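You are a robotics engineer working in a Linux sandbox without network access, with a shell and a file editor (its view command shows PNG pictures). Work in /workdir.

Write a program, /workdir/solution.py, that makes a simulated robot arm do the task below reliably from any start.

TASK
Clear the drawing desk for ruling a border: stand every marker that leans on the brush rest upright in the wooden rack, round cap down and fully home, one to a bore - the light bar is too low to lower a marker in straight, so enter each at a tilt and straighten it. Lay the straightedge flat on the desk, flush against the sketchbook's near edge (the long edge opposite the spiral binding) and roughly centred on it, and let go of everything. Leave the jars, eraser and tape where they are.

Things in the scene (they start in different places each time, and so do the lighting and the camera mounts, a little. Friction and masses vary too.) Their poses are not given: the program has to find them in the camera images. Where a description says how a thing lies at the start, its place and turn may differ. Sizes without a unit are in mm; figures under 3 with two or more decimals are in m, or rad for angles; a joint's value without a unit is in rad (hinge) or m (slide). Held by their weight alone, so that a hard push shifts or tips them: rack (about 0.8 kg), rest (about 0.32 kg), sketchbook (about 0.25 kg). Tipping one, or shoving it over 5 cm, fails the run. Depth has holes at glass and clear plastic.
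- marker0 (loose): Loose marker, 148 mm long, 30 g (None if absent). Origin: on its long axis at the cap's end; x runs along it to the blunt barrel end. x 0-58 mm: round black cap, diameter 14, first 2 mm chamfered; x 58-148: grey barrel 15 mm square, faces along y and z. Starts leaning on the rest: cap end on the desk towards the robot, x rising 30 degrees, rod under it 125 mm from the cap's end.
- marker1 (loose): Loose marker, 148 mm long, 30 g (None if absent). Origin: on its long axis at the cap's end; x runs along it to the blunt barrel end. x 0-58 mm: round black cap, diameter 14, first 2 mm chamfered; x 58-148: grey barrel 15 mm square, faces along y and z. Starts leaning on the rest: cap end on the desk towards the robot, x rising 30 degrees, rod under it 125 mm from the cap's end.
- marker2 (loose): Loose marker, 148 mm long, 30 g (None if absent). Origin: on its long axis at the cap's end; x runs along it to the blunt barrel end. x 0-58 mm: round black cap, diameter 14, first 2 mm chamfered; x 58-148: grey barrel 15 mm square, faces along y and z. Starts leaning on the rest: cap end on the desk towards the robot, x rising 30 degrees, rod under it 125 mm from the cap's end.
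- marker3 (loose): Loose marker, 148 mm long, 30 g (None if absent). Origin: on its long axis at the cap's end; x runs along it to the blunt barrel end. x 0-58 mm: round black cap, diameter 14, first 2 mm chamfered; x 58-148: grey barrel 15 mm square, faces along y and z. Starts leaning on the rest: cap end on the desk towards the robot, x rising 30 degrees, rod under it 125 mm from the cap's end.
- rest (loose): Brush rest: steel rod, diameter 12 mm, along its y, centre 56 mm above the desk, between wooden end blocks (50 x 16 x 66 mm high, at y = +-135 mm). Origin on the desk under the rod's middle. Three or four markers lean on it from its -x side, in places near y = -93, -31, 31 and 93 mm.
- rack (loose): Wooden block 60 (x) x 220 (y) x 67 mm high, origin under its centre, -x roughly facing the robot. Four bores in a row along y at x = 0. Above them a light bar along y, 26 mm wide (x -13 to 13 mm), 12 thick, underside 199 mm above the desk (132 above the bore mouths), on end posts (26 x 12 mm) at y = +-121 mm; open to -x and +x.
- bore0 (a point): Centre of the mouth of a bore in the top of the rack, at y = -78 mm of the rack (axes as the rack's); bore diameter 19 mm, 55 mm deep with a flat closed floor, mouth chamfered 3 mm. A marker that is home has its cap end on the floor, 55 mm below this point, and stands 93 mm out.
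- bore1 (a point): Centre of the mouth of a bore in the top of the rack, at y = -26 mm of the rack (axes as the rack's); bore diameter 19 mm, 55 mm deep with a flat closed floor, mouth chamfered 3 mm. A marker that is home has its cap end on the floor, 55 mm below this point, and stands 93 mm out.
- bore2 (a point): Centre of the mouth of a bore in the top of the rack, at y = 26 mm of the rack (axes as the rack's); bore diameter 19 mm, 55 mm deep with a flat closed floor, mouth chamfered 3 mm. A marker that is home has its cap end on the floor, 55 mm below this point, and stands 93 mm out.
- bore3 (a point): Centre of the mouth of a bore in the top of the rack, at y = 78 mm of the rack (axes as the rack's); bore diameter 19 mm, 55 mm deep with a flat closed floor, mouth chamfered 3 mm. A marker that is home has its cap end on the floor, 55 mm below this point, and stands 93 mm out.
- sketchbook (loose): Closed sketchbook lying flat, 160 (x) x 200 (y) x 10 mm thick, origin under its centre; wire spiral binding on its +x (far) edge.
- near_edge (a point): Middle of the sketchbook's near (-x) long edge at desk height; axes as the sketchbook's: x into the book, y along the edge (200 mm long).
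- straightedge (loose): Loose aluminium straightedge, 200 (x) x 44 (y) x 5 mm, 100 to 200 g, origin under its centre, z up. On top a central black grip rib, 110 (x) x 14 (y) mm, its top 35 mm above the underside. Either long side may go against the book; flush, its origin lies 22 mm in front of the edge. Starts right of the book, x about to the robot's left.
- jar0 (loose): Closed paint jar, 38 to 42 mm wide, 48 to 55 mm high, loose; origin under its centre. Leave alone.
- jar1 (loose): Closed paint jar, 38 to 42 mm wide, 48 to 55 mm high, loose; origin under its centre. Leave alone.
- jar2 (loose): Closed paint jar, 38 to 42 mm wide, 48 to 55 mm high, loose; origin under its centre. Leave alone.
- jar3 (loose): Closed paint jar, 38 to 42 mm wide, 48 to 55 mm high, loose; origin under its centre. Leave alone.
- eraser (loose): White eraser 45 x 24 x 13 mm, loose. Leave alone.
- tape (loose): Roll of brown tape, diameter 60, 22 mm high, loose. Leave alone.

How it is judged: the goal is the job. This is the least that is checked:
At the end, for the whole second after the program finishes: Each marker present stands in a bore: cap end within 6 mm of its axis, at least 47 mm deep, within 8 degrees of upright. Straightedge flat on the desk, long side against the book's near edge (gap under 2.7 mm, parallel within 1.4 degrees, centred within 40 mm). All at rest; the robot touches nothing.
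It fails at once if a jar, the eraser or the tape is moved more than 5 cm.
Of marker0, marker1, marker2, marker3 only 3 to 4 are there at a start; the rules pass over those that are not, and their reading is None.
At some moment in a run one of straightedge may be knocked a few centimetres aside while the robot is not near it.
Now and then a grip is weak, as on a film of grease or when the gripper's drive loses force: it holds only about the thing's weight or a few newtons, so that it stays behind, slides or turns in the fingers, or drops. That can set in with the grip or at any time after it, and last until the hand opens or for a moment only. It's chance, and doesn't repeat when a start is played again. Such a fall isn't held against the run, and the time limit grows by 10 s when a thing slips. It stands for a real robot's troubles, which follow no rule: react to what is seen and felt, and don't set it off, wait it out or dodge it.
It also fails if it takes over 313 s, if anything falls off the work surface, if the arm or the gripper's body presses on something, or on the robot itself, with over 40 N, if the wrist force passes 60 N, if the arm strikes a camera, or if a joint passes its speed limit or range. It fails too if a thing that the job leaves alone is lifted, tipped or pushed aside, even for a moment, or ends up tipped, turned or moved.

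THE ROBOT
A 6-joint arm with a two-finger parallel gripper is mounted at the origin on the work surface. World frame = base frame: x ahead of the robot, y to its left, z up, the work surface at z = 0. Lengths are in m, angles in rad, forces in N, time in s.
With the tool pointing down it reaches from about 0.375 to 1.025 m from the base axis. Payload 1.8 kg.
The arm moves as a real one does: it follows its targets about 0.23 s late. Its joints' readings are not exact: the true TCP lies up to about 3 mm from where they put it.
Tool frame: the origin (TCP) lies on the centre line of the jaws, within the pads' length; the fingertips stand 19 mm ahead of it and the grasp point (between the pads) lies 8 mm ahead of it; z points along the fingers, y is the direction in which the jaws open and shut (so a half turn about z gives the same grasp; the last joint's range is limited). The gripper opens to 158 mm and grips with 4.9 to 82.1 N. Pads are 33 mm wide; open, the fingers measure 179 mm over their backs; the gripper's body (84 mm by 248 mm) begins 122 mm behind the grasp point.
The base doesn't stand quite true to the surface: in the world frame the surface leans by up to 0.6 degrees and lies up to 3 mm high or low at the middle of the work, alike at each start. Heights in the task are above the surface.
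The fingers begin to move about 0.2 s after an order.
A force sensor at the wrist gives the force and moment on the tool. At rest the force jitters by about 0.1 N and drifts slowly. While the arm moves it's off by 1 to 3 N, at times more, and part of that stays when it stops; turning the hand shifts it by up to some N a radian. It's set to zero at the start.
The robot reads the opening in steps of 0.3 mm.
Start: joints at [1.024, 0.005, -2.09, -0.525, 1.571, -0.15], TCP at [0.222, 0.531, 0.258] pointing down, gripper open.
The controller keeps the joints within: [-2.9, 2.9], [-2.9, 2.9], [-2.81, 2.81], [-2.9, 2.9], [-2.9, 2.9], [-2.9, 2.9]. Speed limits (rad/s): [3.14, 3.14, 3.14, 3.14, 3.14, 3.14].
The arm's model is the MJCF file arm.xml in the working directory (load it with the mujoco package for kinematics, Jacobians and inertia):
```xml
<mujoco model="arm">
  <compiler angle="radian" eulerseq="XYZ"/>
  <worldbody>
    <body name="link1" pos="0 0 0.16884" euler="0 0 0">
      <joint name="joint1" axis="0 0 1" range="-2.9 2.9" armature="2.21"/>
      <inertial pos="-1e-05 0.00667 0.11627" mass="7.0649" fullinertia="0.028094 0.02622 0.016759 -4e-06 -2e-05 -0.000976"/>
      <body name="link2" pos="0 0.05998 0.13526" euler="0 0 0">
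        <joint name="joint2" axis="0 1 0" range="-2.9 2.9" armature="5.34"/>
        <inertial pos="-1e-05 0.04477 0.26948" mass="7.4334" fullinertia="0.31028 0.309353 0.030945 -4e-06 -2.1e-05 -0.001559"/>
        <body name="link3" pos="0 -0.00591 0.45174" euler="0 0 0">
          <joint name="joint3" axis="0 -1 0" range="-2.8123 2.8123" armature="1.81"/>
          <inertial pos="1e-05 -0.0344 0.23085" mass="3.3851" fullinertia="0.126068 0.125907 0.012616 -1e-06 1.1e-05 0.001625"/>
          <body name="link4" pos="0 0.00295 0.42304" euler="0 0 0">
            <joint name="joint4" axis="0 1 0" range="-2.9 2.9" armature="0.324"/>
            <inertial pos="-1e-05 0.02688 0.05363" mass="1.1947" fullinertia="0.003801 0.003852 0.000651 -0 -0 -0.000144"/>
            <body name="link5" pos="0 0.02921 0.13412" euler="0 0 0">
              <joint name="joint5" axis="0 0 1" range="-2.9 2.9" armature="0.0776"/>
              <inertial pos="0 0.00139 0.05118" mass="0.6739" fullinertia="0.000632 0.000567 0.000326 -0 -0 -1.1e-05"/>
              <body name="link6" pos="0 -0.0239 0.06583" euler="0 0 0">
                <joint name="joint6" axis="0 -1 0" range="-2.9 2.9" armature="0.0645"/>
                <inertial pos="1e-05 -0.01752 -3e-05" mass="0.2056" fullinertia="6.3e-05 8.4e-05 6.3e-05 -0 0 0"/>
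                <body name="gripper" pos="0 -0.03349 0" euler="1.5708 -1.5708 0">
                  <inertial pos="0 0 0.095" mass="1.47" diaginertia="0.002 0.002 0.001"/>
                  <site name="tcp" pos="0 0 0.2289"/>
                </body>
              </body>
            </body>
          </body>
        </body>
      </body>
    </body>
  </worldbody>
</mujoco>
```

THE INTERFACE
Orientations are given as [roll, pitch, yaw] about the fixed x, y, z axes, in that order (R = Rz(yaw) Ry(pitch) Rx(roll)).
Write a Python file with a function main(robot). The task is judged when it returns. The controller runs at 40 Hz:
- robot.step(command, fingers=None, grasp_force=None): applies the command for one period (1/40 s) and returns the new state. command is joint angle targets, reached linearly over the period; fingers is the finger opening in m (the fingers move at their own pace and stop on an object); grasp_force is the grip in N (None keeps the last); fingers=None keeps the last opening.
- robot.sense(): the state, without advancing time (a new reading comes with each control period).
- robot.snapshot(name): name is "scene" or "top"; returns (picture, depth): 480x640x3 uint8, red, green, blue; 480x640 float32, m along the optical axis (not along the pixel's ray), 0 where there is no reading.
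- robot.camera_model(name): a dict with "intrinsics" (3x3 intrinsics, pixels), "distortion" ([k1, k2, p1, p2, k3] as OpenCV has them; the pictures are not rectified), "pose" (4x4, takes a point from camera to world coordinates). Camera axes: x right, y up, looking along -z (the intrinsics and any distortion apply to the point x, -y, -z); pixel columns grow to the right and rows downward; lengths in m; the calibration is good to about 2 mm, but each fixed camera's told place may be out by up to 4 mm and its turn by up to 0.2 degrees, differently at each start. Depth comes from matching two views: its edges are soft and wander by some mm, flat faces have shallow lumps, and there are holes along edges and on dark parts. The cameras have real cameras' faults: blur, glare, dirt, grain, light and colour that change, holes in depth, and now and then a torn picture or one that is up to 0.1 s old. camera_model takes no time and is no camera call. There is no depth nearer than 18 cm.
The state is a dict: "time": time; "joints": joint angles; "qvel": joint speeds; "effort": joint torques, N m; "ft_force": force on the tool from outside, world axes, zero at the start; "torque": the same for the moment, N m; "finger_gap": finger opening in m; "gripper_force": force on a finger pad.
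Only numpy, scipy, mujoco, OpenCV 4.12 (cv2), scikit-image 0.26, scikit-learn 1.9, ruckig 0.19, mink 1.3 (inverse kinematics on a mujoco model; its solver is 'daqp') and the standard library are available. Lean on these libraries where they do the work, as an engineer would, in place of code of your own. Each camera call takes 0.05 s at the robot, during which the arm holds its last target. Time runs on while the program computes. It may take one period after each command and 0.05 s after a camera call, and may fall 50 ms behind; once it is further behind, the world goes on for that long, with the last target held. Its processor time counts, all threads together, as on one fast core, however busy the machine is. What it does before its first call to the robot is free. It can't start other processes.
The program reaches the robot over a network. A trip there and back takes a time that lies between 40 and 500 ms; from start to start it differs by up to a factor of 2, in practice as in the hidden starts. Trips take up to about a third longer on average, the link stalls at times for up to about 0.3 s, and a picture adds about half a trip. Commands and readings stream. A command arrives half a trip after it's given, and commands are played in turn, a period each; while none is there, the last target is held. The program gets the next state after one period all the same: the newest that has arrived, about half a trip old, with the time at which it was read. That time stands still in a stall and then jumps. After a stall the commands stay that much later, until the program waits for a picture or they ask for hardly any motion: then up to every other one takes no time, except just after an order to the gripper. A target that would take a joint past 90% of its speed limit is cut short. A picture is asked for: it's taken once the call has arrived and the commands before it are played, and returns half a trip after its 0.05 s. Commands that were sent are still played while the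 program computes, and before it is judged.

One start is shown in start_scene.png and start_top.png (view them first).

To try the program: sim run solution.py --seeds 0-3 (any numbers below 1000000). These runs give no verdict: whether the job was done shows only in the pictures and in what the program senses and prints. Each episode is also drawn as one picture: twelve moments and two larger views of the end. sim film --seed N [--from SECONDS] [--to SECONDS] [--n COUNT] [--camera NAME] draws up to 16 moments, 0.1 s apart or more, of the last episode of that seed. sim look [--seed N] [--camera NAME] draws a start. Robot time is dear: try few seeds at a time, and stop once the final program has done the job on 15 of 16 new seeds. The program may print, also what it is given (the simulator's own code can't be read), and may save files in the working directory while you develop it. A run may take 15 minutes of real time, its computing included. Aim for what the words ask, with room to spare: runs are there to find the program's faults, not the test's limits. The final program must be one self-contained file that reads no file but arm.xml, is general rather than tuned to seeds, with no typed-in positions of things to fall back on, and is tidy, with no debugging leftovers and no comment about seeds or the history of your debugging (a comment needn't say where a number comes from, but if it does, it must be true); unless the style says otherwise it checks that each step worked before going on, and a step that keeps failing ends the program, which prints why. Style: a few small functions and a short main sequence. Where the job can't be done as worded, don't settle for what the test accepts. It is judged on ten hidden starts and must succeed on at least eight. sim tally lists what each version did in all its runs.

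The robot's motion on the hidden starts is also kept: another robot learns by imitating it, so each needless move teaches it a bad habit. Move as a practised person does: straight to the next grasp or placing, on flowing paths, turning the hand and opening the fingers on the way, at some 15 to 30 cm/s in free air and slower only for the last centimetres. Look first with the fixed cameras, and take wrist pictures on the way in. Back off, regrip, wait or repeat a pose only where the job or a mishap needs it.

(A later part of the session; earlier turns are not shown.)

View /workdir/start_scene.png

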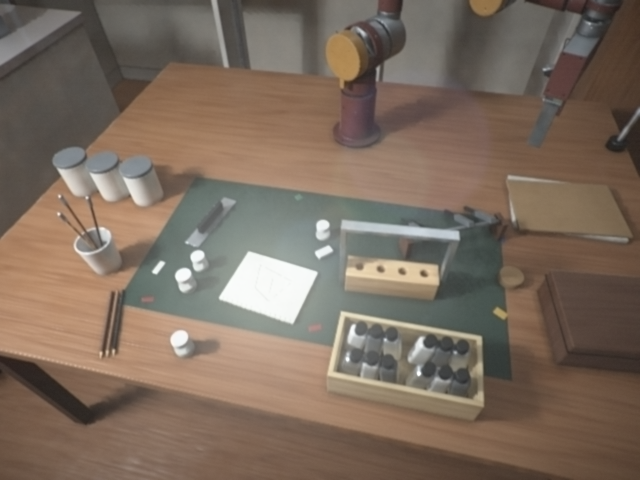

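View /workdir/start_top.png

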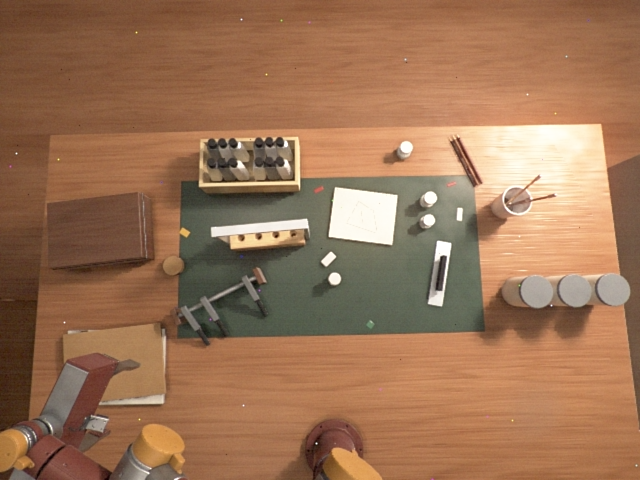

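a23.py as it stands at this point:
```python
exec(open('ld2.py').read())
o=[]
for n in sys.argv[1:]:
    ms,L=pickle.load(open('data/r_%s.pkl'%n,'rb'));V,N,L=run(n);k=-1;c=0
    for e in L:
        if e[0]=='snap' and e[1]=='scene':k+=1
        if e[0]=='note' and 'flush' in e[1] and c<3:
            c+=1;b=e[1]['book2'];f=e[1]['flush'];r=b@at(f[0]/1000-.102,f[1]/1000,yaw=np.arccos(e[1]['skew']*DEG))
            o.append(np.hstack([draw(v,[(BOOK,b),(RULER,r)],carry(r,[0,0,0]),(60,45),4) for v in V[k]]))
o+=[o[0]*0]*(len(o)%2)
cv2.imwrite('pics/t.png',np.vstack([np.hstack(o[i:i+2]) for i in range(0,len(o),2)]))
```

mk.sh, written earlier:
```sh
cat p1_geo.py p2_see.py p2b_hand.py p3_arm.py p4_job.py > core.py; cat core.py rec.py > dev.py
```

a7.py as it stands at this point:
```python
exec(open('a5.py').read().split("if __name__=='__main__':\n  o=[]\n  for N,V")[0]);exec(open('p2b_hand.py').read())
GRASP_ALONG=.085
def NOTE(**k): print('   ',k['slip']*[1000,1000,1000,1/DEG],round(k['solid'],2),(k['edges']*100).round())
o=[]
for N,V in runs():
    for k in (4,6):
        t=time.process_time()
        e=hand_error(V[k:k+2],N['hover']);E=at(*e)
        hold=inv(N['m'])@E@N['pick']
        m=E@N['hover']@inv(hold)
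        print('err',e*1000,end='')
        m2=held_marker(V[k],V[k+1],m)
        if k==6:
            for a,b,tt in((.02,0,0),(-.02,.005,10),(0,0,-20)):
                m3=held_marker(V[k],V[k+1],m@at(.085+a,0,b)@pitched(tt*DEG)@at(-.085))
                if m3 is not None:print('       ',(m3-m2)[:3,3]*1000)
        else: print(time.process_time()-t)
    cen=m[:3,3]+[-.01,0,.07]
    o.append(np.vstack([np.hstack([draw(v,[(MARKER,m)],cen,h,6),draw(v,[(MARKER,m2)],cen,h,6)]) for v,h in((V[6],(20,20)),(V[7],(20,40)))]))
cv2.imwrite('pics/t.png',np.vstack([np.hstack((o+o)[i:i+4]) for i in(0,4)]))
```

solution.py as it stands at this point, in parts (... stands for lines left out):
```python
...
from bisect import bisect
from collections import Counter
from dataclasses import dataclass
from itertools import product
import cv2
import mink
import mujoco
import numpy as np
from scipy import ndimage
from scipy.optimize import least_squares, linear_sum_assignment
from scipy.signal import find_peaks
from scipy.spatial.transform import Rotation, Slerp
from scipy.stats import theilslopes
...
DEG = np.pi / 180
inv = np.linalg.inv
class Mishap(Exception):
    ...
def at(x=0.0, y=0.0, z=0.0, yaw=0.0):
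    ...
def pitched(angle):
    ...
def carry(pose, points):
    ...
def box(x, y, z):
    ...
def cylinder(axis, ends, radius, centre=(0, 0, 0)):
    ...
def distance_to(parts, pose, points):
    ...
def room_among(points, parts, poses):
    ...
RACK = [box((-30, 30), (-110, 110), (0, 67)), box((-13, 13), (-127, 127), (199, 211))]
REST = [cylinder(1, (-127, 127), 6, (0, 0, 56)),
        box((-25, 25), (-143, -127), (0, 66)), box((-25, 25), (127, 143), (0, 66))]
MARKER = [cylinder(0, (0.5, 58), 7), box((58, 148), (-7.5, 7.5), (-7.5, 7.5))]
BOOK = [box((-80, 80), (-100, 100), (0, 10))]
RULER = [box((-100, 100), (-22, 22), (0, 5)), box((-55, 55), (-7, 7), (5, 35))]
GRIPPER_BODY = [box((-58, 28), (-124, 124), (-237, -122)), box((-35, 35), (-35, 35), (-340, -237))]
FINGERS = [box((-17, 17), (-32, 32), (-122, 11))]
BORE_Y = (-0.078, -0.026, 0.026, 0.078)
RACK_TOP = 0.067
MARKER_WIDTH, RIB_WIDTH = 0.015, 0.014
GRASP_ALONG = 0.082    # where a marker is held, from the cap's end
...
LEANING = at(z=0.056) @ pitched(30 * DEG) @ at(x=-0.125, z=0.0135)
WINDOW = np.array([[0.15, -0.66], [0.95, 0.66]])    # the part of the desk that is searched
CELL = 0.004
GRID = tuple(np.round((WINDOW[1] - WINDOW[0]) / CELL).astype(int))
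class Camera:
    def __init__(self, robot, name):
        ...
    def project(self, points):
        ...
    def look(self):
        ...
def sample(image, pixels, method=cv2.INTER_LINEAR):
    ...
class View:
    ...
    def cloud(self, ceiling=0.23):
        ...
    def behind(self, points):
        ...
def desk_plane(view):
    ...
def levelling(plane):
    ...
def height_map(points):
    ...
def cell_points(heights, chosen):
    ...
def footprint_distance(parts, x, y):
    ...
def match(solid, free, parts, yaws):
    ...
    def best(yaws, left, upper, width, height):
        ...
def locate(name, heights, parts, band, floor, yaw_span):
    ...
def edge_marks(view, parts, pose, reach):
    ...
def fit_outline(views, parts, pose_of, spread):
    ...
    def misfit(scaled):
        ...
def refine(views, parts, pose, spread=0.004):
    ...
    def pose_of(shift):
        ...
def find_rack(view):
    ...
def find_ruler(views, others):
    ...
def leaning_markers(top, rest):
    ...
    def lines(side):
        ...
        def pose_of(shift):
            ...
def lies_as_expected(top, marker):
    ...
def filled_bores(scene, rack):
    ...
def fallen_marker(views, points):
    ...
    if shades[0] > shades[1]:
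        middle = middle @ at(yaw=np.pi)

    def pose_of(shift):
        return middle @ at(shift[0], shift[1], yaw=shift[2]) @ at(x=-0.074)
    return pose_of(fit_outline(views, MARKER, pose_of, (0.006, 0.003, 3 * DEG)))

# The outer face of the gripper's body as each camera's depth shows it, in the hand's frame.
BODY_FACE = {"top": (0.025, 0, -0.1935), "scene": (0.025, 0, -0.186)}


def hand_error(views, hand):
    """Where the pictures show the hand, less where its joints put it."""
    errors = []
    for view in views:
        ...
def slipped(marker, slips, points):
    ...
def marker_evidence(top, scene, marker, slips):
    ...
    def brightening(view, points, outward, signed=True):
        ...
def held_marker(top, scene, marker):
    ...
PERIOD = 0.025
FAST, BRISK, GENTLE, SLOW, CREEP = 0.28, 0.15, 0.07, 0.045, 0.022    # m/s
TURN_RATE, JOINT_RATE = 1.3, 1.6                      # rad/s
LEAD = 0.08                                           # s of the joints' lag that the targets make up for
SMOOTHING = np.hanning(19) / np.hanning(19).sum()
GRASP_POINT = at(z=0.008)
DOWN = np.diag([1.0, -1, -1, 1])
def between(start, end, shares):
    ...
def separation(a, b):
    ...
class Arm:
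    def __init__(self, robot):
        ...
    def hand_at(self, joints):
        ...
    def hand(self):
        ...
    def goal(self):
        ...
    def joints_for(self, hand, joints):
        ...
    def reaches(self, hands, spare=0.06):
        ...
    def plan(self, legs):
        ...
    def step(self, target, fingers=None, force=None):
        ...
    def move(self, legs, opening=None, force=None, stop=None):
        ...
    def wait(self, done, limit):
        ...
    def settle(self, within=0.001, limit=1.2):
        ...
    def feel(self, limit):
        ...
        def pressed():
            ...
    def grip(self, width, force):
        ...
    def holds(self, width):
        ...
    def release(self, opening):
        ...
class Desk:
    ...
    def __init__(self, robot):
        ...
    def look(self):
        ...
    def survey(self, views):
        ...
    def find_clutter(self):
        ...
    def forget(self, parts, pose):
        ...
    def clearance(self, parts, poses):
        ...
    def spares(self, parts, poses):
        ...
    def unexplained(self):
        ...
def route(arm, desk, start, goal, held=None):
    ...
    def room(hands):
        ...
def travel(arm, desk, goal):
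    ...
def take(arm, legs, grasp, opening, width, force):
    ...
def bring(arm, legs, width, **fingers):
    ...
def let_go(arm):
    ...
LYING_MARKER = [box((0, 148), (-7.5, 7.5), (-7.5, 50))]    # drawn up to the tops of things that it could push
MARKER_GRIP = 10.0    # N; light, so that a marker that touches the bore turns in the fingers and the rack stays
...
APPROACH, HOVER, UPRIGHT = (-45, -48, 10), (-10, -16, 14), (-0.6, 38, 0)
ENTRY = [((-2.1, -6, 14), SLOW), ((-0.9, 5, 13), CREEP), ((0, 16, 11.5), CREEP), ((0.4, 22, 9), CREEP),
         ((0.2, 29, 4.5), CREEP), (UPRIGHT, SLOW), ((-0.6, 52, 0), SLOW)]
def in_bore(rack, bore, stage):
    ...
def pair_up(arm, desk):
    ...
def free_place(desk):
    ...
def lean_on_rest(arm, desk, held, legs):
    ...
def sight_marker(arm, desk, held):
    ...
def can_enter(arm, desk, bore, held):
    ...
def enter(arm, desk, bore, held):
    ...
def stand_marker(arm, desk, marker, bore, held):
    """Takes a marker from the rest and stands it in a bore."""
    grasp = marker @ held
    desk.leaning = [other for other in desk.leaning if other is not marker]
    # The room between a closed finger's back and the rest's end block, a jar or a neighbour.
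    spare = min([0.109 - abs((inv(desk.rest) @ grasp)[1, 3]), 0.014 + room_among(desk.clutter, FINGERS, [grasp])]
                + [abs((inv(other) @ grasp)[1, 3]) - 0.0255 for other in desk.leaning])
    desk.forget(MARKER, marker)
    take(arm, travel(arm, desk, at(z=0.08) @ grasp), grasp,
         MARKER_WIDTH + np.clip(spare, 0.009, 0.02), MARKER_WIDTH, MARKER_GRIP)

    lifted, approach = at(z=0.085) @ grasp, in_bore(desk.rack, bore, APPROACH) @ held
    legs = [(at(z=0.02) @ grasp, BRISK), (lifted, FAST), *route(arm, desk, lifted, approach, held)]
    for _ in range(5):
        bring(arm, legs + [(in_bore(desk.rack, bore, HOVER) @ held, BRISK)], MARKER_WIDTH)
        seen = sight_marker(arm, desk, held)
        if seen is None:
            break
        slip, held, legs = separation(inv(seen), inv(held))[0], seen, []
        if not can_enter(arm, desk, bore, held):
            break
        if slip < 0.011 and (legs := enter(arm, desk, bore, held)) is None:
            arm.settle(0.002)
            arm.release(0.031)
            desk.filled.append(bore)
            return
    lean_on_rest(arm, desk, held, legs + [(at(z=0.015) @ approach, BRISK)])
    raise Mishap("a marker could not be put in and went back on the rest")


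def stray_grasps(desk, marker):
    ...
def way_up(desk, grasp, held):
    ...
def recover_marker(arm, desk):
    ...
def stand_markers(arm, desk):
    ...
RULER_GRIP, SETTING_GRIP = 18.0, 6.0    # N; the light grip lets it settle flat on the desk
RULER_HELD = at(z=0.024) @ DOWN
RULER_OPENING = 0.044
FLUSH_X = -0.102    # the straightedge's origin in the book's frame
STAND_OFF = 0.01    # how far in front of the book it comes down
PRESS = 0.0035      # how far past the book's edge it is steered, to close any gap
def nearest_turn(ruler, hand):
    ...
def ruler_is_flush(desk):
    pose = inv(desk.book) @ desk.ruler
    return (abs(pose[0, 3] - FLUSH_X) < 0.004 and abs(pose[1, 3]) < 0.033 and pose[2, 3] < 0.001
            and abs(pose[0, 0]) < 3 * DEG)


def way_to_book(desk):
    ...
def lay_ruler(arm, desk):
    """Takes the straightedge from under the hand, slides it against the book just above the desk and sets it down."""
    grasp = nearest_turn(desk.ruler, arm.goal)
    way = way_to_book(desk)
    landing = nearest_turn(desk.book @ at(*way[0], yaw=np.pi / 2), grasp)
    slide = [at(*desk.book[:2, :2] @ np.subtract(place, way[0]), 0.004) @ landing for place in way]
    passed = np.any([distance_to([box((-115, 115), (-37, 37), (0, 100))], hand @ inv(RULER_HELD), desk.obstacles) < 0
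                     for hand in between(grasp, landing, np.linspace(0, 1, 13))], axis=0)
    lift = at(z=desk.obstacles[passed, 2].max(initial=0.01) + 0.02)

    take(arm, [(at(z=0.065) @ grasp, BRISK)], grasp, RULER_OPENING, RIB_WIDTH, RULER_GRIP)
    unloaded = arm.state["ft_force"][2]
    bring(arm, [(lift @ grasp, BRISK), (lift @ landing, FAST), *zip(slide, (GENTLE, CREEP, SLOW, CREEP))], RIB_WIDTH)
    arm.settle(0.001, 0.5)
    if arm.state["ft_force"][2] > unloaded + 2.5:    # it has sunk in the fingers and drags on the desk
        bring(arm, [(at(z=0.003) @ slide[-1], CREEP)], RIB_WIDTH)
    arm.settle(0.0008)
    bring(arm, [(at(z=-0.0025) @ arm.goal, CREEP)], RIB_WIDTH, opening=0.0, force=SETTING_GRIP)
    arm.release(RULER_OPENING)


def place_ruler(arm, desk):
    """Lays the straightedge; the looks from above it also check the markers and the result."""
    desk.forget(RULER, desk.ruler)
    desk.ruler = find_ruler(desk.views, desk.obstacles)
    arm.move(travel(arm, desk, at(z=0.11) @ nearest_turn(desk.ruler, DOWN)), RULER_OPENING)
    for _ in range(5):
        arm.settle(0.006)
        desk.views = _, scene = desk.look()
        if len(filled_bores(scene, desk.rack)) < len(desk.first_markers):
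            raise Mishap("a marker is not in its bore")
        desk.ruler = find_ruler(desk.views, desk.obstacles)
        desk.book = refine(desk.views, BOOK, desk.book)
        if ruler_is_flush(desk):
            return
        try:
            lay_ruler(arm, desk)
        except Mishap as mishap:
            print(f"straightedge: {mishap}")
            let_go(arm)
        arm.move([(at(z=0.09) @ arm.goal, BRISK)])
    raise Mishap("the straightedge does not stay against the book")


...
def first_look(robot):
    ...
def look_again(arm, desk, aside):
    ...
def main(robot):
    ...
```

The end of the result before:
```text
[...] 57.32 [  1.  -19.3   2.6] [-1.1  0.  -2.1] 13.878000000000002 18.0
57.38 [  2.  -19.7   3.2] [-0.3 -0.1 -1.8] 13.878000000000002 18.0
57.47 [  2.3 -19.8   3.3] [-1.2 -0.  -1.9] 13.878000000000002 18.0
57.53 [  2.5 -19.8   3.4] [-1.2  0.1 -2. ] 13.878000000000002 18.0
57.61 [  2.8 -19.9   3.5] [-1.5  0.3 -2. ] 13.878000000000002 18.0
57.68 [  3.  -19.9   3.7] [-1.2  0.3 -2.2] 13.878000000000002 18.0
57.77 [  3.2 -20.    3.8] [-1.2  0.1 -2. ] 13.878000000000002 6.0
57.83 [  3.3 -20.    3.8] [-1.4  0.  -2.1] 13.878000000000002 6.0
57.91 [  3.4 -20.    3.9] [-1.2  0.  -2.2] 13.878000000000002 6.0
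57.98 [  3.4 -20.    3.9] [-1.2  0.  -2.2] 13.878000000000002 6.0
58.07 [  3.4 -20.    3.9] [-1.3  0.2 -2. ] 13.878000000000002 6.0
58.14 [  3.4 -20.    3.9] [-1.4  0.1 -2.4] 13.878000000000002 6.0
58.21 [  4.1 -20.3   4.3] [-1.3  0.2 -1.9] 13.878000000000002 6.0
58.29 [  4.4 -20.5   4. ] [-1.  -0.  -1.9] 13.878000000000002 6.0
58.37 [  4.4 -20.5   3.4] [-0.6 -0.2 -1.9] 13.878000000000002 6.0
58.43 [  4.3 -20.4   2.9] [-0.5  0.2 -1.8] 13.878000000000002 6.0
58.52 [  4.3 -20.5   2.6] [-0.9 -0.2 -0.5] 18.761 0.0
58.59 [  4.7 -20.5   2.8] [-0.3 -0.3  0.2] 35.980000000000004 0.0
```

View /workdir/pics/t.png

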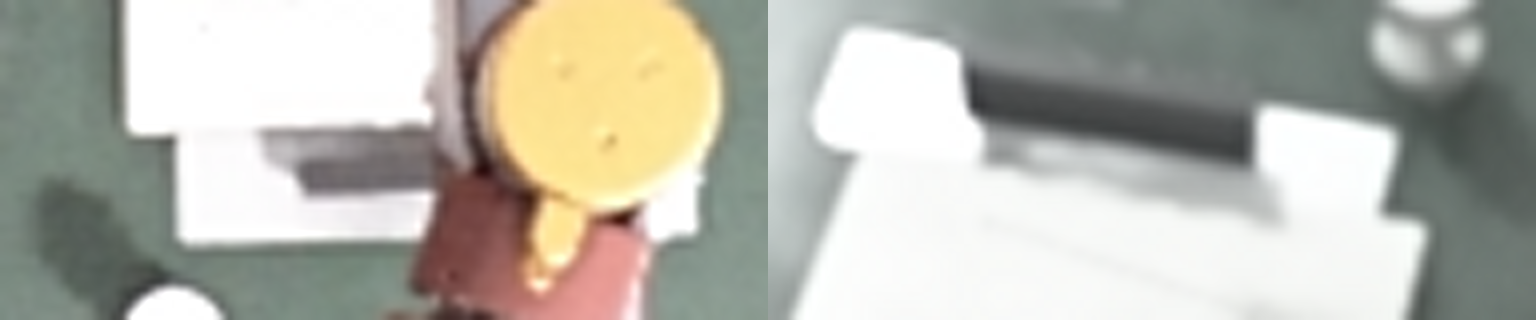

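```bash
cd /workdir; python a23.py 473567 477006
```

View /workdir/pics/t.png

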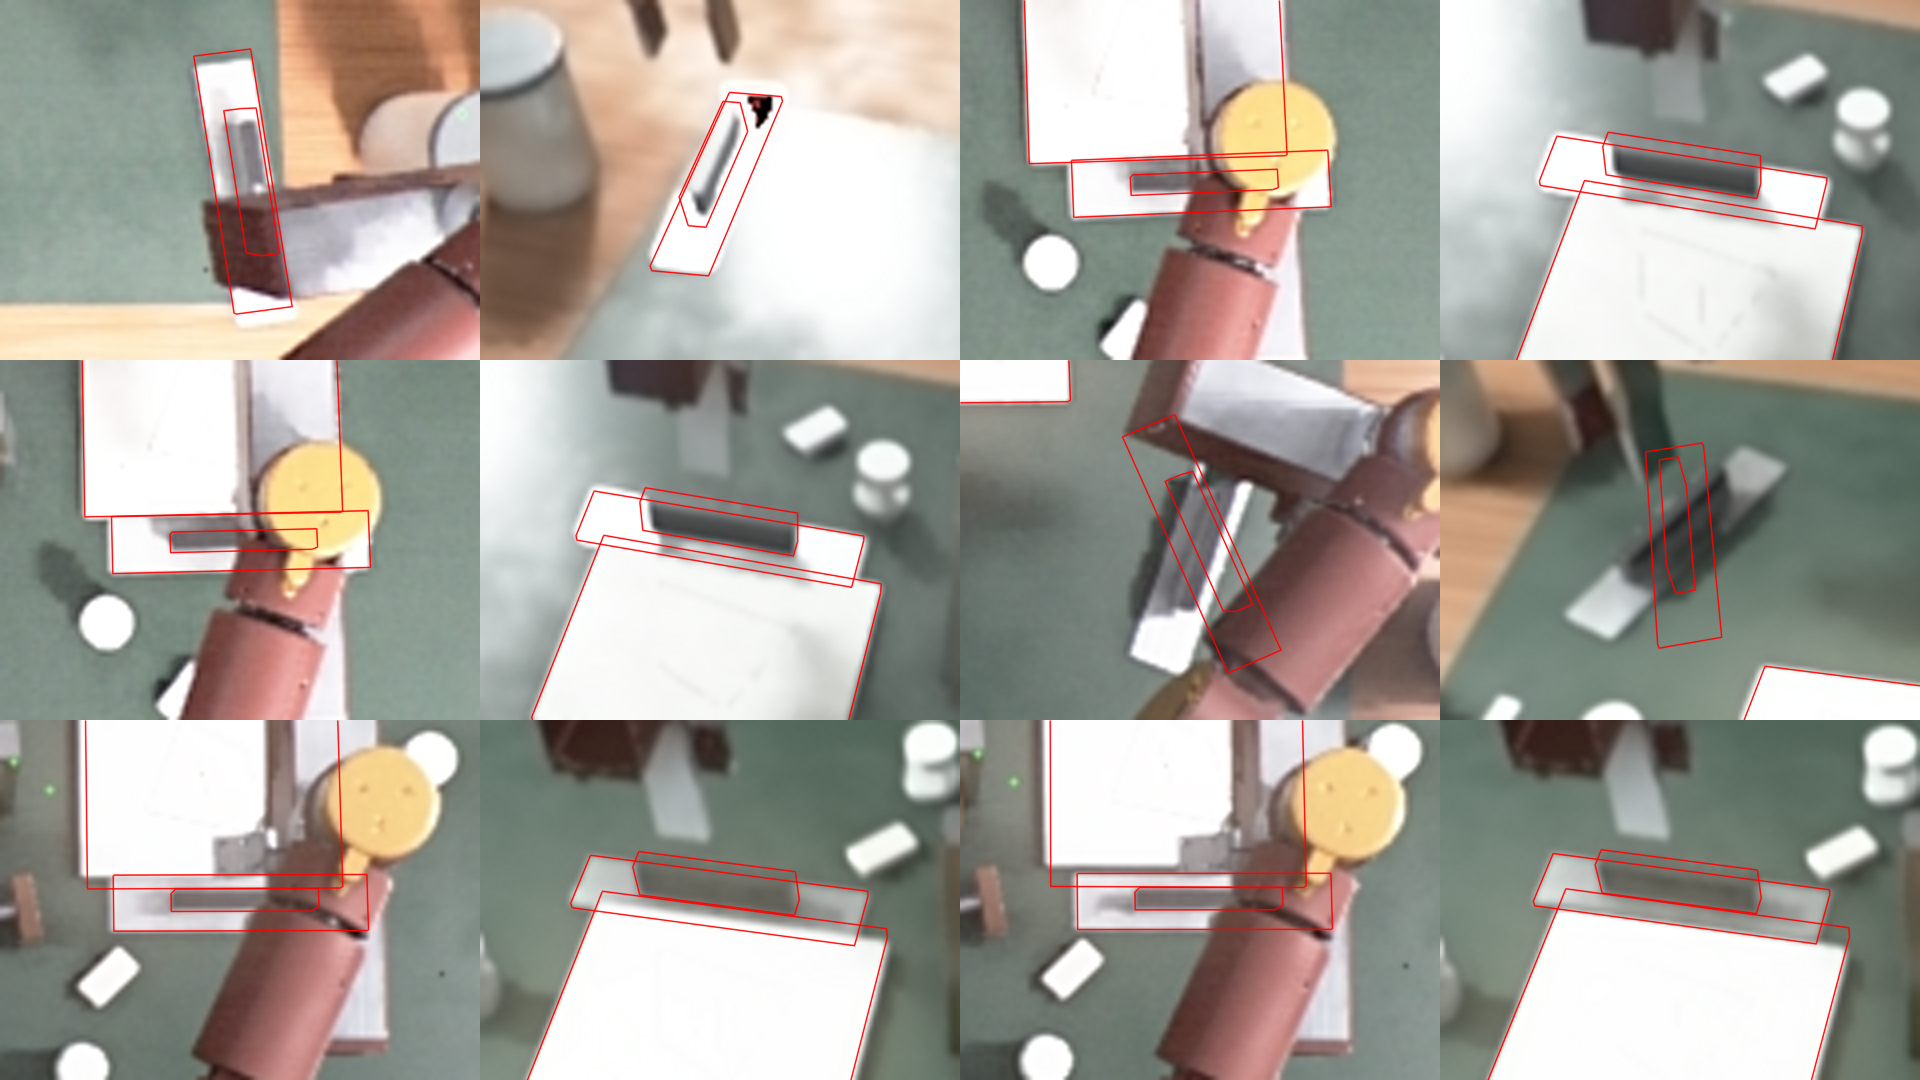

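```bash
cd /workdir; cat > a24.py <<'E'
exec(open('ld2.py').read())
for f in sorted(glob.glob('data/r_*')+glob.glob('data/old/r_*')):
    try:V,N,L=run('../'+f[:-4]) if 0 else (None,)*3
    except:pass
    ms,L=pickle.load(open(f,'rb'));cams=[e[1]['cams'] for e in L if e[0]=='note' and 'cams' in e[1]]
    if not cams:continue
    C={}
    for k,T in zip(('top','scene'),cams[0]):C[k]=Camera(Fake({k+'_m':ms[k]}),k);C[k].pose=T
    W={};b0=None
    for e in L:
        if e[0]=='snap':W[e[1]]=View(C[e[1]],e[2][0].astype(np.float32),e[2][1])
        if e[0]=='note' and 'place' in e[1]:b0=e[1]
        if e[0]=='note' and 'flush' in e[1] and b0:
            V=[W['top'],W['scene']];push=b0['way'][-1][0]-FLUSH_X if 'way' in b0 else .0035
            a=refine(V,BOOK,b0['book']@at(push))
            try:
                l=locate("sketchbook", height_map(np.vstack([v.cloud(0.06) for v in V])), BOOK, (0.006, 0.018), 0.006, 24);b=refine(V,BOOK,l)
                print(f[-10:-4],push*1e3,'prior',dd(b0['book'],a),'locate',dd(b0['book'],l),dd(b0['book'],b),dd(b0['book'],refine(V,BOOK,b)))
            except Mishap as x:print(f,x)
E
python a24.py
```

```text
451176 3.5 prior [ 5.5 -0.3 -0.4] locate [ 5.5 -1.6 -1.3] [ 5.5 -0.4 -0.5] [ 5.5 -0.3 -0.4]
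454028 3.5 prior [ 3.7 -0.  -1. ] locate [ 5.7  0.5 -6.2] [ 3.8 -0.1 -1.2] [ 3.6 -0.  -1.1]
454713 3.5 prior [ 0.2 -0.8  0. ] locate [9.4 4.5 1.2] [ 0.2 -0.7  0.2] [ 0.1 -0.8  0. ]
457862 3.5 prior [ 4.  -1.2 -0.6] locate [ 4.4 -1.3  1. ] [ 4.1 -1.2 -0.6] [ 4.1 -1.2 -0.7]
459345 3.5 prior [ 0.  -0.2 -0. ] locate [-2.  -5.7  1.3] [-0.1 -0.3  0.1] [-0.1 -0.2  0. ]
459345 3.5 prior [ 0. -0.  0.] locate [-2.1 -1.4  1.3] [-0.1 -0.   0.1] [-0. -0.  0.]
459345 3.5 prior [ 5.8 -0.4  0.1] locate [ 5.9 -1.3  1.2] [ 6.  -0.2  0.5] [ 6.  -0.2  0.4]
461131 3.5 prior [ 4.4  0.5 -0.5] locate [5.9 3.  2.4] [ 4.5  0.6 -0.5] [ 4.5  0.6 -0.5]
462123 3.5 prior [ 4.8 -1.2 -0.7] locate [11.6  0.4  2. ] [ 4.9 -1.1 -0.6] [ 4.8 -1.2 -0.7]
462263 3.5 prior [ 4.4 -0.7 -0.5] locate [ 3.7  1.9 -1.6] [ 4.4 -0.7 -0.5] [ 4.4 -0.7 -0.5]
462864 3.5 prior [ 3.5 -1.2 -0.7] locate [-47.3  -2.    0.1] [-43.4  -1.8  -0.1] [-42.   -1.7  -0.7]
463732 3.5 prior [ 3.6 -0.5 -0.6] locate [ 2.5  3.  -0.4] [ 3.6 -0.5 -0.6] [ 3.6 -0.5 -0.6]
463732 3.5 prior [ 3.3 -0.7 -0.5] locate [ 2.9 -0.5  2.1] [ 3.3 -0.7 -0.5] [ 3.3 -0.7 -0.5]
468822 3.5 prior [ 4.3 -1.4 -0.5] locate [ 6.3 -0.9 -0.6] [ 4.4 -1.4 -0.5] [ 4.3 -1.4 -0.5]
468853 3.5 prior [ 1.6 -2.3 -0.8] locate [7.5 0.3 0.8] [ 1.6 -2.3 -0.7] [ 1.5 -2.3 -0.8]
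473567 3.5 prior [ 4.  -0.2 -0.4] locate [17.9 -4.9 -3.6] [13.   0.1 -0.8] [12.6  0.3 -0.9]
474106 3.5 prior [ 3.1 -2.2 -0.2] locate [ 8.1 -3.6 -0.4] [ 3.1 -2.4 -0.2] [ 3.1 -2.3 -0.2]
477006 3.5 prior [ 5.7 -3.  -1.1] locate [ 7.1 -0.7 -1.9] [ 5.7 -3.  -1.3] [ 5.7 -3.1 -1.2]
479993 3.5 prior [ 2.  -0.3 -1.1] locate [-0.7  1.  -0.4] [ 1.9 -0.3 -1.1] [ 2.  -0.4 -1.1]
484404 3.5 prior [ 5.8 -2.1 -0.2] locate [ 1.8  0.  -1.7] [ 5.7 -2.  -0.3] [ 5.8 -2.1 -0.2]
484933 3.5 prior [ 2.6 -3.3 -0.6] locate [10.   1.9 -0.3] [ 2.6 -3.3 -0.6] [ 2.6 -3.4 -0.7]
486988 3.5 prior [ 4.  -1.7 -0.6] locate [ 3.4 -2.5  0.5] [ 4.  -1.8 -0.6] [ 4.  -1.8 -0.6]
487350 3.5 prior [ 4.  -1.5 -0.6] locate [ 7.3  6.2 -2.5] [ 4.  -1.5 -0.6] [ 4.  -1.5 -0.6]
489734 3.5 prior [ 2.7 -0.2 -0.7] locate [11.7  1.3 -1.9] [ 2.7 -0.2 -0.7] [ 2.6 -0.2 -0.7]
473567 8.500000000000007 prior [ 7.9  2.4 -0.7] locate [18.7  7.1  2.4] [16.   2.1  0.5] [9.1 1.9 0.1]
473567 3.500000000000003 prior [ 4.3 -0.8 -0.5] locate [ 4.9 -2.9 -2.1] [ 4.2 -0.8 -0.7] [ 4.2 -0.8 -0.6]
477006 13.499999999999998 prior [14.8 -0.8 -0.7] locate [15.3  3.1 -1.8] [14.8 -0.8 -0.8] [14.8 -0.8 -0.7]
477006 3.500000000000003 prior [12.6 -0.  -0.1] locate [18.1  3.9  1.5] [12.7  0.1 -0. ] [12.6  0.1 -0.1]
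477006 8.500000000000007 prior [17.6  0.1  0.2] locate [23.3  4.1  2. ] [17.7  0.   0.4] [17.7  0.1  0.3]
477006 8.500000000000007 prior [17.9  0.3  0.2] locate [23.5  4.5  2. ] [18.   0.4  0.4] [18.   0.4  0.3]
477006 8.500000000000007 prior [18.   0.4  0.5] locate [23.5  0.5  1.3] [18.1  0.5  0.7] [18.1  0.5  0.7]
477006 3.500000000000003 prior [ 3.9 -1.3 -0.8] locate [ 9.5  3.7 -1.3] [ 4.  -1.2 -0.9] [ 3.9 -1.3 -0.8]
479993 3.500000000000003 prior [ 2.8 -0.5 -1.1] locate [ 3.6 -2.6  1.5] [ 2.8 -0.6 -1. ] [ 2.8 -0.5 -1.1]
```

```bash
cd /workdir; python - <<'E'
def sub(f,a,b):
    s=open(f).read();assert s.count(a)==1,(f,a,s.count(a));open(f,'w').write(s.replace(a,b))
f='p4_job.py'
sub(f,'''    arm.settle(0.001, 0.5)
''','''    desk.book = desk.book @ at(way[-1][0] - FLUSH_X)
    arm.settle(0.001, 0.5)
''')
sub(f,'abs(pose[1, 3]) < 0.033','abs(pose[1, 3]) < 0.035')
sub(f,'''    for _ in range(5):
        arm.settle(0.006)''','''    for _ in range(4):
        arm.settle(0.006)''')
sub('p2b_hand.py','''
# The outer face''','''

# ---------------------------------------------------------------- finding the hand and the marker in it

# The outer face''')
E
sh mk.sh; python -m pyflakes solution.py 2>&1 | head; awk 'length>120' solution.py; grep -n -i "seed\|debug\|NOTE\|todo" solution.py; wc -l solution.py; python off.py | grep -c FAIL; sed -n '/what is on the desk/,$p' solution.py
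```

```text
1030 solution.py
0
# ---------------------------------------------------------------- what is on the desk

class Desk:
    """The two cameras, brought into one frame, and what they last showed."""

    def __init__(self, robot):
        self.cameras = [Camera(robot, name) for name in ("top", "scene")]
        self.first = top, scene = self.look()
        levels = [levelling(desk_plane(view)) for view in self.first]
        for camera, level in zip(self.cameras, levels):
            camera.pose = level @ camera.pose
        self.rack = find_rack(top)
        disagreement = (self.rack - find_rack(scene))[:2, 3]
        scene.camera.pose = at(*disagreement) @ scene.camera.pose
        self.base = at(*disagreement / 2) @ between(*levels, [0.5])[0]
        self.survey(self.first)
        self.first_markers = list(self.leaning)
        if len(self.leaning) < 3:
            raise Mishap("fewer than three markers are to be seen on the rest")
        self.clutter = self.find_clutter()

    def look(self):
        return [camera.look() for camera in self.cameras]

    def survey(self, views):
        """Finds everything in pictures taken with the arm out of the way."""
        top, scene = self.views = views
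        points = top.cloud()
        heights = height_map(points)
        self.rack = refine(views, RACK, locate("rack", heights, RACK[1:], (0.19, 0.225), 0.15, 24))
        self.rest = refine([top], REST, locate("brush rest", heights, REST, (0.04, 0.09), 0.04, 48))
        self.book = refine(views, BOOK, locate("sketchbook", heights, BOOK, (0.006, 0.018), 0.006, 24))
        self.ruler = find_ruler([top], points[points[:, 2] > 0.06])
        self.leaning = leaning_markers(top, self.rest)
        self.filled = filled_bores(scene, self.rack)
        raised = ndimage.binary_opening(np.nan_to_num(heights) > 0.008, np.ones((2, 2)))
        arch = [(x, y, z) for x in (-13, 0, 13) for y, z in [*product(range(-127, 128, 8), (199, 211)),
                                                             *product((-127, -115, 115, 127), range(0, 200, 8))]]
        self.obstacles = np.vstack([cell_points(heights, raised), carry(self.rack, np.array(arch) / 1000)])

    def find_clutter(self):
        """Points of the things that have no part in the job and must be left alone."""
        known = [(RACK, self.rack), (REST, self.rest), (BOOK, self.book), (RULER, self.ruler)]
        known += [(MARKER, marker @ pitched(-30 * DEG)) for marker in self.leaning]
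        apart = [footprint_distance(parts, *carry(inv(pose), self.obstacles).T[:2]) > 0.008 for parts, pose in known]
        heights = np.nan_to_num(height_map(self.obstacles[np.all(apart, axis=0)]))
        tops = ndimage.grey_dilation(heights, 7) * ndimage.binary_opening(heights > 0, np.ones((3, 3)))
        # Depth rounds corners off, most of all those of low things.
        grown = np.maximum(ndimage.grey_dilation(tops, 3), ndimage.grey_dilation(tops * (tops < 0.02), 9))
        return cell_points(grown, grown > 0)

    def forget(self, parts, pose):
        """Takes a thing that is about to be grasped out of the obstacles, with the blur round it."""
        whole = np.vstack(parts + [parts[0] - (0, 0, 0.03)])
        self.obstacles = self.obstacles[distance_to([whole], pose, self.obstacles) > 0.008]

    def clearance(self, parts, poses):
        return room_among(self.obstacles, parts, poses)

    def spares(self, parts, poses):
        """Whether the parts in these poses keep off what has to be left alone."""
        return room_among(self.clutter, parts, poses) > 0

    def unexplained(self):
        """Points that were not there at first, or were a marker then, and belong to no known thing."""
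        top, first = self.views[0], self.first[0]
        before = cv2.erode(np.where(first.depth > 0, first.depth, 9), np.ones((3, 3)))
        points = top.cloud(0.19)
        points = points[points[:, 2] > 0.008]
        column, row = np.clip(top.camera.project(points)[0].round().astype(int), 0, (639, 479)).T
        new = (cv2.medianBlur(top.depth, 3) < before - 0.006)[row, column]
        for marker in self.first_markers:
            new |= distance_to(MARKER, marker, points) < 0.04
        points = points[new]
        standing = [box((-12, 12), (1000 * BORE_Y[b] - 12, 1000 * BORE_Y[b] + 12), (67, 160)) for b in self.filled]
        known = [(RACK + standing, self.rack), (REST, self.rest), (BOOK, self.book), (RULER, self.ruler)]
        for parts, pose in known + [(MARKER, marker) for marker in self.leaning]:
            points = points[distance_to(parts, pose, points) > 0.006]
        return points


def route(arm, desk, start, goal, held=None):
    """Legs from start to goal through free air: straight, or bent round what is in the way."""
    def room(hands):
        rooms = [desk.clearance(GRIPPER_BODY, hands), desk.clearance(FINGERS, hands)]
        return min(rooms + ([] if held is None else [desk.clearance(MARKER, hands @ inv(held))]))

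    enough = min(0.02, room(np.array([start, goal])) - 0.002)
    bends = sorted(product((0, 0.03, 0.07, 0.11, -0.08), (0, 0.04, 0.1, 0.16)), key=lambda bend: np.hypot(*bend))
    most, best = -1, None
    for (back, up), middle in product(bends, between(start, goal, [0.5, 0.25, 0.75])):
        via = at(x=-back, z=up) @ middle
        hands = np.vstack([between(a, b, np.arange(1, 8) / 7) for a, b in ((start, via), (via, goal))])
        clear = room(hands)
        if clear > most and arm.reaches(hands[1:-2:2], 0.02):
            most, best = clear, via
        if most > enough:
            break
    if most < min(enough, 0.004):
        raise Mishap("there is no free way for the hand")
    return [(best, FAST), (goal, FAST)]


def travel(arm, desk, goal):
    """Legs that take the empty hand to goal, first backing the fingers off what they have just let go."""
    if not arm.just_let_go:
        return route(arm, desk, arm.goal, goal)
    backed = [arm.goal @ at(z=-back) @ pitched(steeper * DEG) for back in (0.07, 0.035, 0) for steeper in (0, 12, 24)]
    start = next((hand for hand in backed if arm.reaches([hand], 0.03)), arm.goal)
    return [(start, BRISK), *route(arm, desk, start, goal)]


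def take(arm, legs, grasp, opening, width, force):
    """Follows the legs to above a grasp, comes straight down and closes the fingers."""
    legs = legs + [(at(z=0.03) @ grasp, BRISK), (grasp, GENTLE)]
    if not arm.move(legs, opening, stop=arm.feel(12)):
        arm.move([(at(z=0.03) @ arm.hand, BRISK)])
        raise Mishap("the hand met something on its way to a grasp")
    arm.settle(0.0015)
    arm.grip(width, force)


def bring(arm, legs, width, **fingers):
    """Carries the held thing along the legs."""
    if not arm.move(legs, stop=lambda: not arm.holds(width), **fingers):
        raise Mishap("what the hand carried slipped out of the fingers")


def let_go(arm):
    """Opens the fingers a little after a mishap."""
    arm.release(max(arm.state["finger_gap"], 0.028))


# ---------------------------------------------------------------- the markers

LYING_MARKER = [box((0, 148), (-7.5, 7.5), (-7.5, 50))]    # drawn up to the tops of things that it could push
MARKER_GRIP = 10.0    # N; light, so that a marker that touches the bore turns in the fingers and the rack stays
# Stages on the way into a bore: the cap end's x in the rack (mm), its depth (mm), the tilt to the robot (degrees).
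APPROACH, HOVER, UPRIGHT = (-45, -48, 10), (-10, -16, 14), (-0.6, 38, 0)
ENTRY = [((-2.1, -6, 14), SLOW), ((-0.9, 5, 13), CREEP), ((0, 16, 11.5), CREEP), ((0.4, 22, 9), CREEP),
         ((0.2, 29, 4.5), CREEP), (UPRIGHT, SLOW), ((-0.6, 52, 0), SLOW)]


def in_bore(rack, bore, stage):
    x, depth, tilt = stage
    return rack @ at(x / 1000, BORE_Y[bore], RACK_TOP - depth / 1000) @ pitched((90 + tilt) * DEG)


def pair_up(arm, desk):
    """A bore for each marker on the rest, and the hand's pose on that marker.

    Leaning the hand towards the rack at the grasp keeps joint 4 in range at the bore,
    but brings the gripper's body nearer to the light bar.
    """
    bores = [bore for bore in range(4) if bore not in desk.filled]
    leans = np.arange(12, 31, 2)
    holds = [at(x=GRASP_ALONG) @ pitched(-(30 + lean) * DEG) @ DOWN for lean in leans]
    costs = np.full((len(desk.leaning), len(bores), len(leans)), 1e6)
    rooms = np.array([[desk.clearance(GRIPPER_BODY, [marker @ held, at(z=0.03) @ marker @ held]) for held in holds]
                      for marker in desk.leaning]).reshape(-1, len(leans))
    for column, bore in enumerate(bores):
        least = bisect(holds, False, key=lambda held: arm.reaches([in_bore(desk.rack, bore, HOVER) @ held]))
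        for row, marker in enumerate(desk.leaning):
            sideways = (inv(desk.rack) @ marker)[1, 3] - BORE_Y[bore]
            cost = (np.maximum(0.025 - rooms[row], 0) * 200) ** 2 + np.abs(leans - 18) / 20 + 5 * sideways ** 2
            costs[row, column, least:] = np.where(rooms[row] > 0.003, cost, 1e6)[least:]
    pairs = list(zip(*linear_sum_assignment(costs.min(axis=2))))
    if any(costs[pair].min() == 1e6 for pair in pairs):
        raise Mishap("no grasp on a marker is clear of the light bar and reaches a bore")
    return [(desk.leaning[row], bores[column], holds[costs[row, column].argmin()]) for row, column in pairs]


def free_place(desk):
    """A marker's pose on the rest, clear of the others and if possible of the end blocks."""
    taken = [(inv(desk.rest) @ other)[1, 3] for other in desk.leaning]
    y = max((0.031, -0.031, 0.088, -0.088), key=lambda y: min([0.045] + [abs(y - other) for other in taken]))
    return desk.rest @ at(y=y) @ LEANING @ at(x=0.004)


def lean_on_rest(arm, desk, held, legs):
    """Follows the legs out into free air, carries the held marker on to the rest and lets go of it there."""
    hands = [at(z=z) @ free_place(desk) @ held for z in (0.002, 0.008, 0.016, 0.028)]
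    hand = max(hands, key=lambda hand: min(desk.clearance(GRIPPER_BODY + FINGERS, [hand]), 0.001))
    legs = legs + route(arm, desk, legs[-1][0], at(z=0.085) @ hand, held)
    bring(arm, legs + [(at(z=0.015) @ hand, BRISK)], MARKER_WIDTH)
    arm.move([(hand, CREEP)], stop=arm.feel(3.5))
    arm.release(0.028)


def sight_marker(arm, desk, held):
    """Looks at the marker over a bore. Returns the hand's pose on it, or None if it is not seen."""
    arm.settle()
    desk.views = desk.look()
    desk.rack = refine(desk.views, RACK, desk.rack, 0.002)
    arm.base = at(*hand_error(desk.views, arm.hand)) @ arm.base
    seen = held_marker(*desk.views, arm.hand @ inv(held))
    return None if seen is None else inv(seen) @ arm.hand


def can_enter(arm, desk, bore, held):
    """Whether a marker that is held like this can be stood in the bore."""
    hover, upright = (in_bore(desk.rack, bore, stage) @ held for stage in (HOVER, UPRIGHT))
    bar_edge = carry(desk.rack, [(-0.013, BORE_Y[bore], z) for z in (0.199, 0.211)])
    return (held[0, 3] > 0.062 and distance_to(GRIPPER_BODY + FINGERS, upright, bar_edge).min() > 0.004
            and arm.reaches([hover], 0.017))


def enter(arm, desk, bore, held):
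    """Puts the marker in at a tilt, straightens it and lowers it. If it catches, returns the legs back out."""
    lowest = 1000 * held[0, 3] - 25    # keeps the fingertips above the rack
    stages = [((x, min(depth, lowest), tilt), speed) for (x, depth, tilt), speed in ENTRY]
    legs = [(in_bore(desk.rack, bore, stage) @ held, speed) for stage, speed in stages]
    finished = arm.move(legs, stop=arm.feel(4.0))
    depth = 1000 * (RACK_TOP - (arm.hand @ inv(held))[2, 3])
    if finished or depth > UPRIGHT[1]:
        return None
    print(f"a marker caught at {depth:.0f} mm on its way into a bore")
    passed = [(pose, SLOW) for (pose, _), (stage, _) in zip(legs, stages) if stage[1] < depth]
    return passed[::-1]


def stand_marker(arm, desk, marker, bore, held):
    """Takes a marker from the rest and stands it in a bore."""
    grasp = marker @ held
    desk.leaning = [other for other in desk.leaning if other is not marker]
    # The room between a closed finger's back and the rest's end block, a jar or a neighbour.
    spare = min([0.109 - abs((inv(desk.rest) @ grasp)[1, 3]), 0.014 + room_among(desk.clutter, FINGERS, [grasp])]
                + [abs((inv(other) @ grasp)[1, 3]) - 0.0255 for other in desk.leaning])
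    desk.forget(MARKER, marker)
    take(arm, travel(arm, desk, at(z=0.08) @ grasp), grasp,
         MARKER_WIDTH + np.clip(spare, 0.009, 0.02), MARKER_WIDTH, MARKER_GRIP)

    lifted, approach = at(z=0.085) @ grasp, in_bore(desk.rack, bore, APPROACH) @ held
    legs = [(at(z=0.02) @ grasp, BRISK), (lifted, FAST), *route(arm, desk, lifted, approach, held)]
    for _ in range(5):
        bring(arm, legs + [(in_bore(desk.rack, bore, HOVER) @ held, BRISK)], MARKER_WIDTH)
        seen = sight_marker(arm, desk, held)
        if seen is None:
            break
        slip, held, legs = separation(inv(seen), inv(held))[0], seen, []
        if not can_enter(arm, desk, bore, held):
            break
        if slip < 0.011 and (legs := enter(arm, desk, bore, held)) is None:
            arm.settle(0.002)
            arm.release(0.031)
            desk.filled.append(bore)
            return
    lean_on_rest(arm, desk, held, legs + [(at(z=0.015) @ approach, BRISK)])
    raise Mishap("a marker could not be put in and went back on the rest")


def stray_grasps(desk, marker):
    """Grasps on a fallen marker, best first: room, the hand's pose, its pose on the marker, the opening.

    A skewed grasp turns the marker as the fingers shut; the grasp point stays so high that they clear the desk.
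    """
    options = []
    for along, skew, pitch, flip in product((82, 68, 98, 40, 112), (0, -22, 22, -42, 42),
                                            (0, -18, 18, -35, 35), (0, 180)):
        rise = 0.011 * np.cos(pitch * DEG) + 0.0165 * abs(np.sin(pitch * DEG)) - 0.003
        grip = at(z=rise) @ pitched(pitch * DEG) @ at(yaw=flip * DEG) @ DOWN
        grasp, held = marker @ at(x=along / 1000, yaw=skew * DEG) @ grip, at(x=along / 1000) @ grip
        half = 14 + 0.45 * abs(skew)
        pads = [box((-17, 17), (side * half, side * (half + 10)), (-70, 11)) for side in (-1, 1)]
        room = min(desk.clearance(GRIPPER_BODY, [grasp, at(z=0.04) @ grasp]) - 0.008, 0.006)
        room = min(room, desk.clearance(pads, [grasp, at(z=0.02) @ grasp]))
        turned = between(marker, grasp @ inv(held), [0.3, 0.65, 1]) if skew else []
        if room > -0.003 and desk.spares(pads, [grasp]) and desk.spares(LYING_MARKER, turned):
            swept = desk.clearance(MARKER, turned)
            awkward = abs(along - 82) / 30 + abs(skew) / 15 + abs(pitch) / 25 + 4 * (swept < 0.003)
            options.append((room - 0.001 * awkward, grasp, held, half / 500))
    options.sort(key=lambda option: -option[0])
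    return options


def way_up(desk, grasp, held):
    """Legs that lift a fallen marker, drawing it out from under the rod or the light bar if need be."""
    marker = grasp @ inv(held)
    options = []
    for draw in (0, -0.03, 0.03, -0.06, 0.06, -0.09, 0.09):
        drawn = at(*draw * marker[:3, 0] + (0, 0, 0.004)) @ grasp
        hands = np.vstack([between(grasp, drawn, [0.5, 1]), between(drawn, at(z=0.1) @ drawn, np.arange(1, 9) / 8)])
        markers = hands @ inv(held)
        room = min(desk.clearance(MARKER, markers[1:]), desk.clearance(GRIPPER_BODY, hands), 0.006)
        if draw == 0 or markers[1, 2, 3] > 0 and desk.spares(LYING_MARKER, markers[:2]):
            options.append((room - 0.02 * abs(draw), [(drawn, GENTLE), (at(z=0.1) @ drawn, BRISK)]))
    return max(options, key=lambda option: option[0])[1]


def recover_marker(arm, desk):
    """Leans a fallen marker on the rest again. Returns False if it is better to clear the others away first."""
    marker = fallen_marker(desk.views, desk.unexplained())
    obstacles = desk.obstacles
    desk.forget(MARKER, marker)
    on_rack = distance_to(RACK[:1], desk.rack, carry(marker, [(0.074, 0, 0)]))[0] < 0.04
    for room, grasp, held, opening in stray_grasps(desk, marker):
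        if room < 0.002 and desk.leaning and not on_rack:
            break
        if arm.reaches([*between(arm.goal, grasp, [0.5, 1]), *between(grasp, free_place(desk) @ held, [0.5, 1])]):
            take(arm, travel(arm, desk, at(z=0.09) @ grasp), grasp, opening, MARKER_WIDTH, 1.5 * MARKER_GRIP)
            lean_on_rest(arm, desk, held, way_up(desk, grasp, held))
            return True
    desk.obstacles = obstacles
    if not desk.leaning:
        raise Mishap("a fallen marker lies where the hand cannot get at it")
    return False


def stand_markers(arm, desk):
    # An inner marker goes first: the outer ones leave the fingers too little room until the hand has been sighted.
    for job in sorted(pair_up(arm, desk), key=lambda job: abs((inv(desk.rest) @ job[0])[1, 3])):
        stand_marker(arm, desk, *job)


# ---------------------------------------------------------------- the straightedge

RULER_GRIP, SETTING_GRIP = 18.0, 6.0    # N; the light grip lets it settle flat on the desk
RULER_HELD = at(z=0.024) @ DOWN
RULER_OPENING = 0.044
FLUSH_X = -0.102    # the straightedge's origin in the book's frame
STAND_OFF = 0.01    # how far in front of the book it comes down
PRESS = 0.0035      # how far past the book's edge it is steered, to close any gap


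def nearest_turn(ruler, hand):
    """The hand's pose on the straightedge, the way round that takes less turning."""
    return min((ruler @ at(yaw=yaw) @ RULER_HELD for yaw in (0, np.pi)), key=lambda pose: separation(pose, hand)[1])


def ruler_is_flush(desk):
    pose = inv(desk.book) @ desk.ruler
    return (abs(pose[0, 3] - FLUSH_X) < 0.004 and abs(pose[1, 3]) < 0.035 and pose[2, 3] < 0.001
            and abs(pose[0, 0]) < 3 * DEG)


def way_to_book(desk):
    """The places (x, y in the book's frame) that the straightedge is slid through, from its landing to flush.

    If something stands in the way, it lands further along the edge, and ends off centre or pushes the book further.
    """
    others = np.vstack([desk.clutter, desk.obstacles[desk.obstacles[:, 2] > 0.025]])
    options = []
    for y, push in product(np.arange(-0.07, 0.071, 0.01), (0, 0.005, 0.01, 0.016)):
        x, centred = FLUSH_X + push, np.clip(y, -0.02, 0.02)
        way = [(FLUSH_X - STAND_OFF, y), (x, y), (x, centred), (x + PRESS, centred)]
        in_front = room_among(others, [box((-22, 22), (-100, 100), (0, 70))], [desk.book @ at(*place) for place in way])
        behind = room_among(others, [box((70, 84), (-100, 100), (0, 70))], [desk.book @ at(push + PRESS)])
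        options.append((abs(y) + 4 * push - 30 * (min(in_front, 0.008) + min(behind, 0.004)), way))
    return min(options)[1]


def lay_ruler(arm, desk):
    """Takes the straightedge from under the hand, slides it against the book just above the desk and sets it down."""
    grasp = nearest_turn(desk.ruler, arm.goal)
    way = way_to_book(desk)
    landing = nearest_turn(desk.book @ at(*way[0], yaw=np.pi / 2), grasp)
    slide = [at(*desk.book[:2, :2] @ np.subtract(place, way[0]), 0.004) @ landing for place in way]
    passed = np.any([distance_to([box((-115, 115), (-37, 37), (0, 100))], hand @ inv(RULER_HELD), desk.obstacles) < 0
                     for hand in between(grasp, landing, np.linspace(0, 1, 13))], axis=0)
    lift = at(z=desk.obstacles[passed, 2].max(initial=0.01) + 0.02)

    take(arm, [(at(z=0.065) @ grasp, BRISK)], grasp, RULER_OPENING, RIB_WIDTH, RULER_GRIP)
    unloaded = arm.state["ft_force"][2]
    bring(arm, [(lift @ grasp, BRISK), (lift @ landing, FAST), *zip(slide, (GENTLE, CREEP, SLOW, CREEP))], RIB_WIDTH)
    desk.book = desk.book @ at(way[-1][0] - FLUSH_X)
    arm.settle(0.001, 0.5)
    if arm.state["ft_force"][2] > unloaded + 2.5:    # it has sunk in the fingers and drags on the desk
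        bring(arm, [(at(z=0.003) @ slide[-1], CREEP)], RIB_WIDTH)
    arm.settle(0.0008)
    bring(arm, [(at(z=-0.0025) @ arm.goal, CREEP)], RIB_WIDTH, opening=0.0, force=SETTING_GRIP)
    arm.release(RULER_OPENING)


def place_ruler(arm, desk):
    """Lays the straightedge; the looks from above it also check the markers and the result."""
    desk.forget(RULER, desk.ruler)
    desk.ruler = find_ruler(desk.views, desk.obstacles)
    arm.move(travel(arm, desk, at(z=0.11) @ nearest_turn(desk.ruler, DOWN)), RULER_OPENING)
    for _ in range(4):
        arm.settle(0.006)
        desk.views = _, scene = desk.look()
        if len(filled_bores(scene, desk.rack)) < len(desk.first_markers):
            raise Mishap("a marker is not in its bore")
        desk.ruler = find_ruler(desk.views, desk.obstacles)
        desk.book = refine(desk.views, BOOK, desk.book)
        if ruler_is_flush(desk):
            return
        try:
            lay_ruler(arm, desk)
        except Mishap as mishap:
            print(f"straightedge: {mishap}")
            let_go(arm)
        arm.move([(at(z=0.09) @ arm.goal, BRISK)])
    raise Mishap("the straightedge does not stay against the book")


# ---------------------------------------------------------------- the job

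def first_look(robot):
    for _ in range(3):
        try:
            return Desk(robot)
        except Mishap as mishap:
            print(mishap)
    return None


def look_again(arm, desk, aside):
    """Takes the arm out of the cameras' way and finds everything anew."""
    if separation(arm.goal, aside)[0] > 0.03:
        let_go(arm)
        arm.move(travel(arm, desk, aside))
        arm.settle(0.01)
    desk.survey(desk.look())
    desk.leaning = [marker for marker in desk.leaning if lies_as_expected(desk.views[0], marker)]


def main(robot):
    arm = Arm(robot)
    desk = first_look(robot)
    if desk is None:
        print("Giving up: the desk could not be made out.")
        return
    arm.base = desk.base
    aside = arm.goal
    tries = Counter()    # by how many markers were in the rack
    while tries[len(desk.filled)] < 7:
        try:
            if tries:
                look_again(arm, desk, aside)
            fallen = len(desk.filled) + len(desk.leaning) < len(desk.first_markers)
            if not (fallen and recover_marker(arm, desk)):
                stand_markers(arm, desk)
            if not fallen:
                place_ruler(arm, desk)
                print("Done: the markers are in the rack and the straightedge lies against the book.")
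                return
        except Mishap as mishap:
            print(mishap)
        tries[len(desk.filled)] += 1
    print("Giving up: the step above keeps failing.")
```

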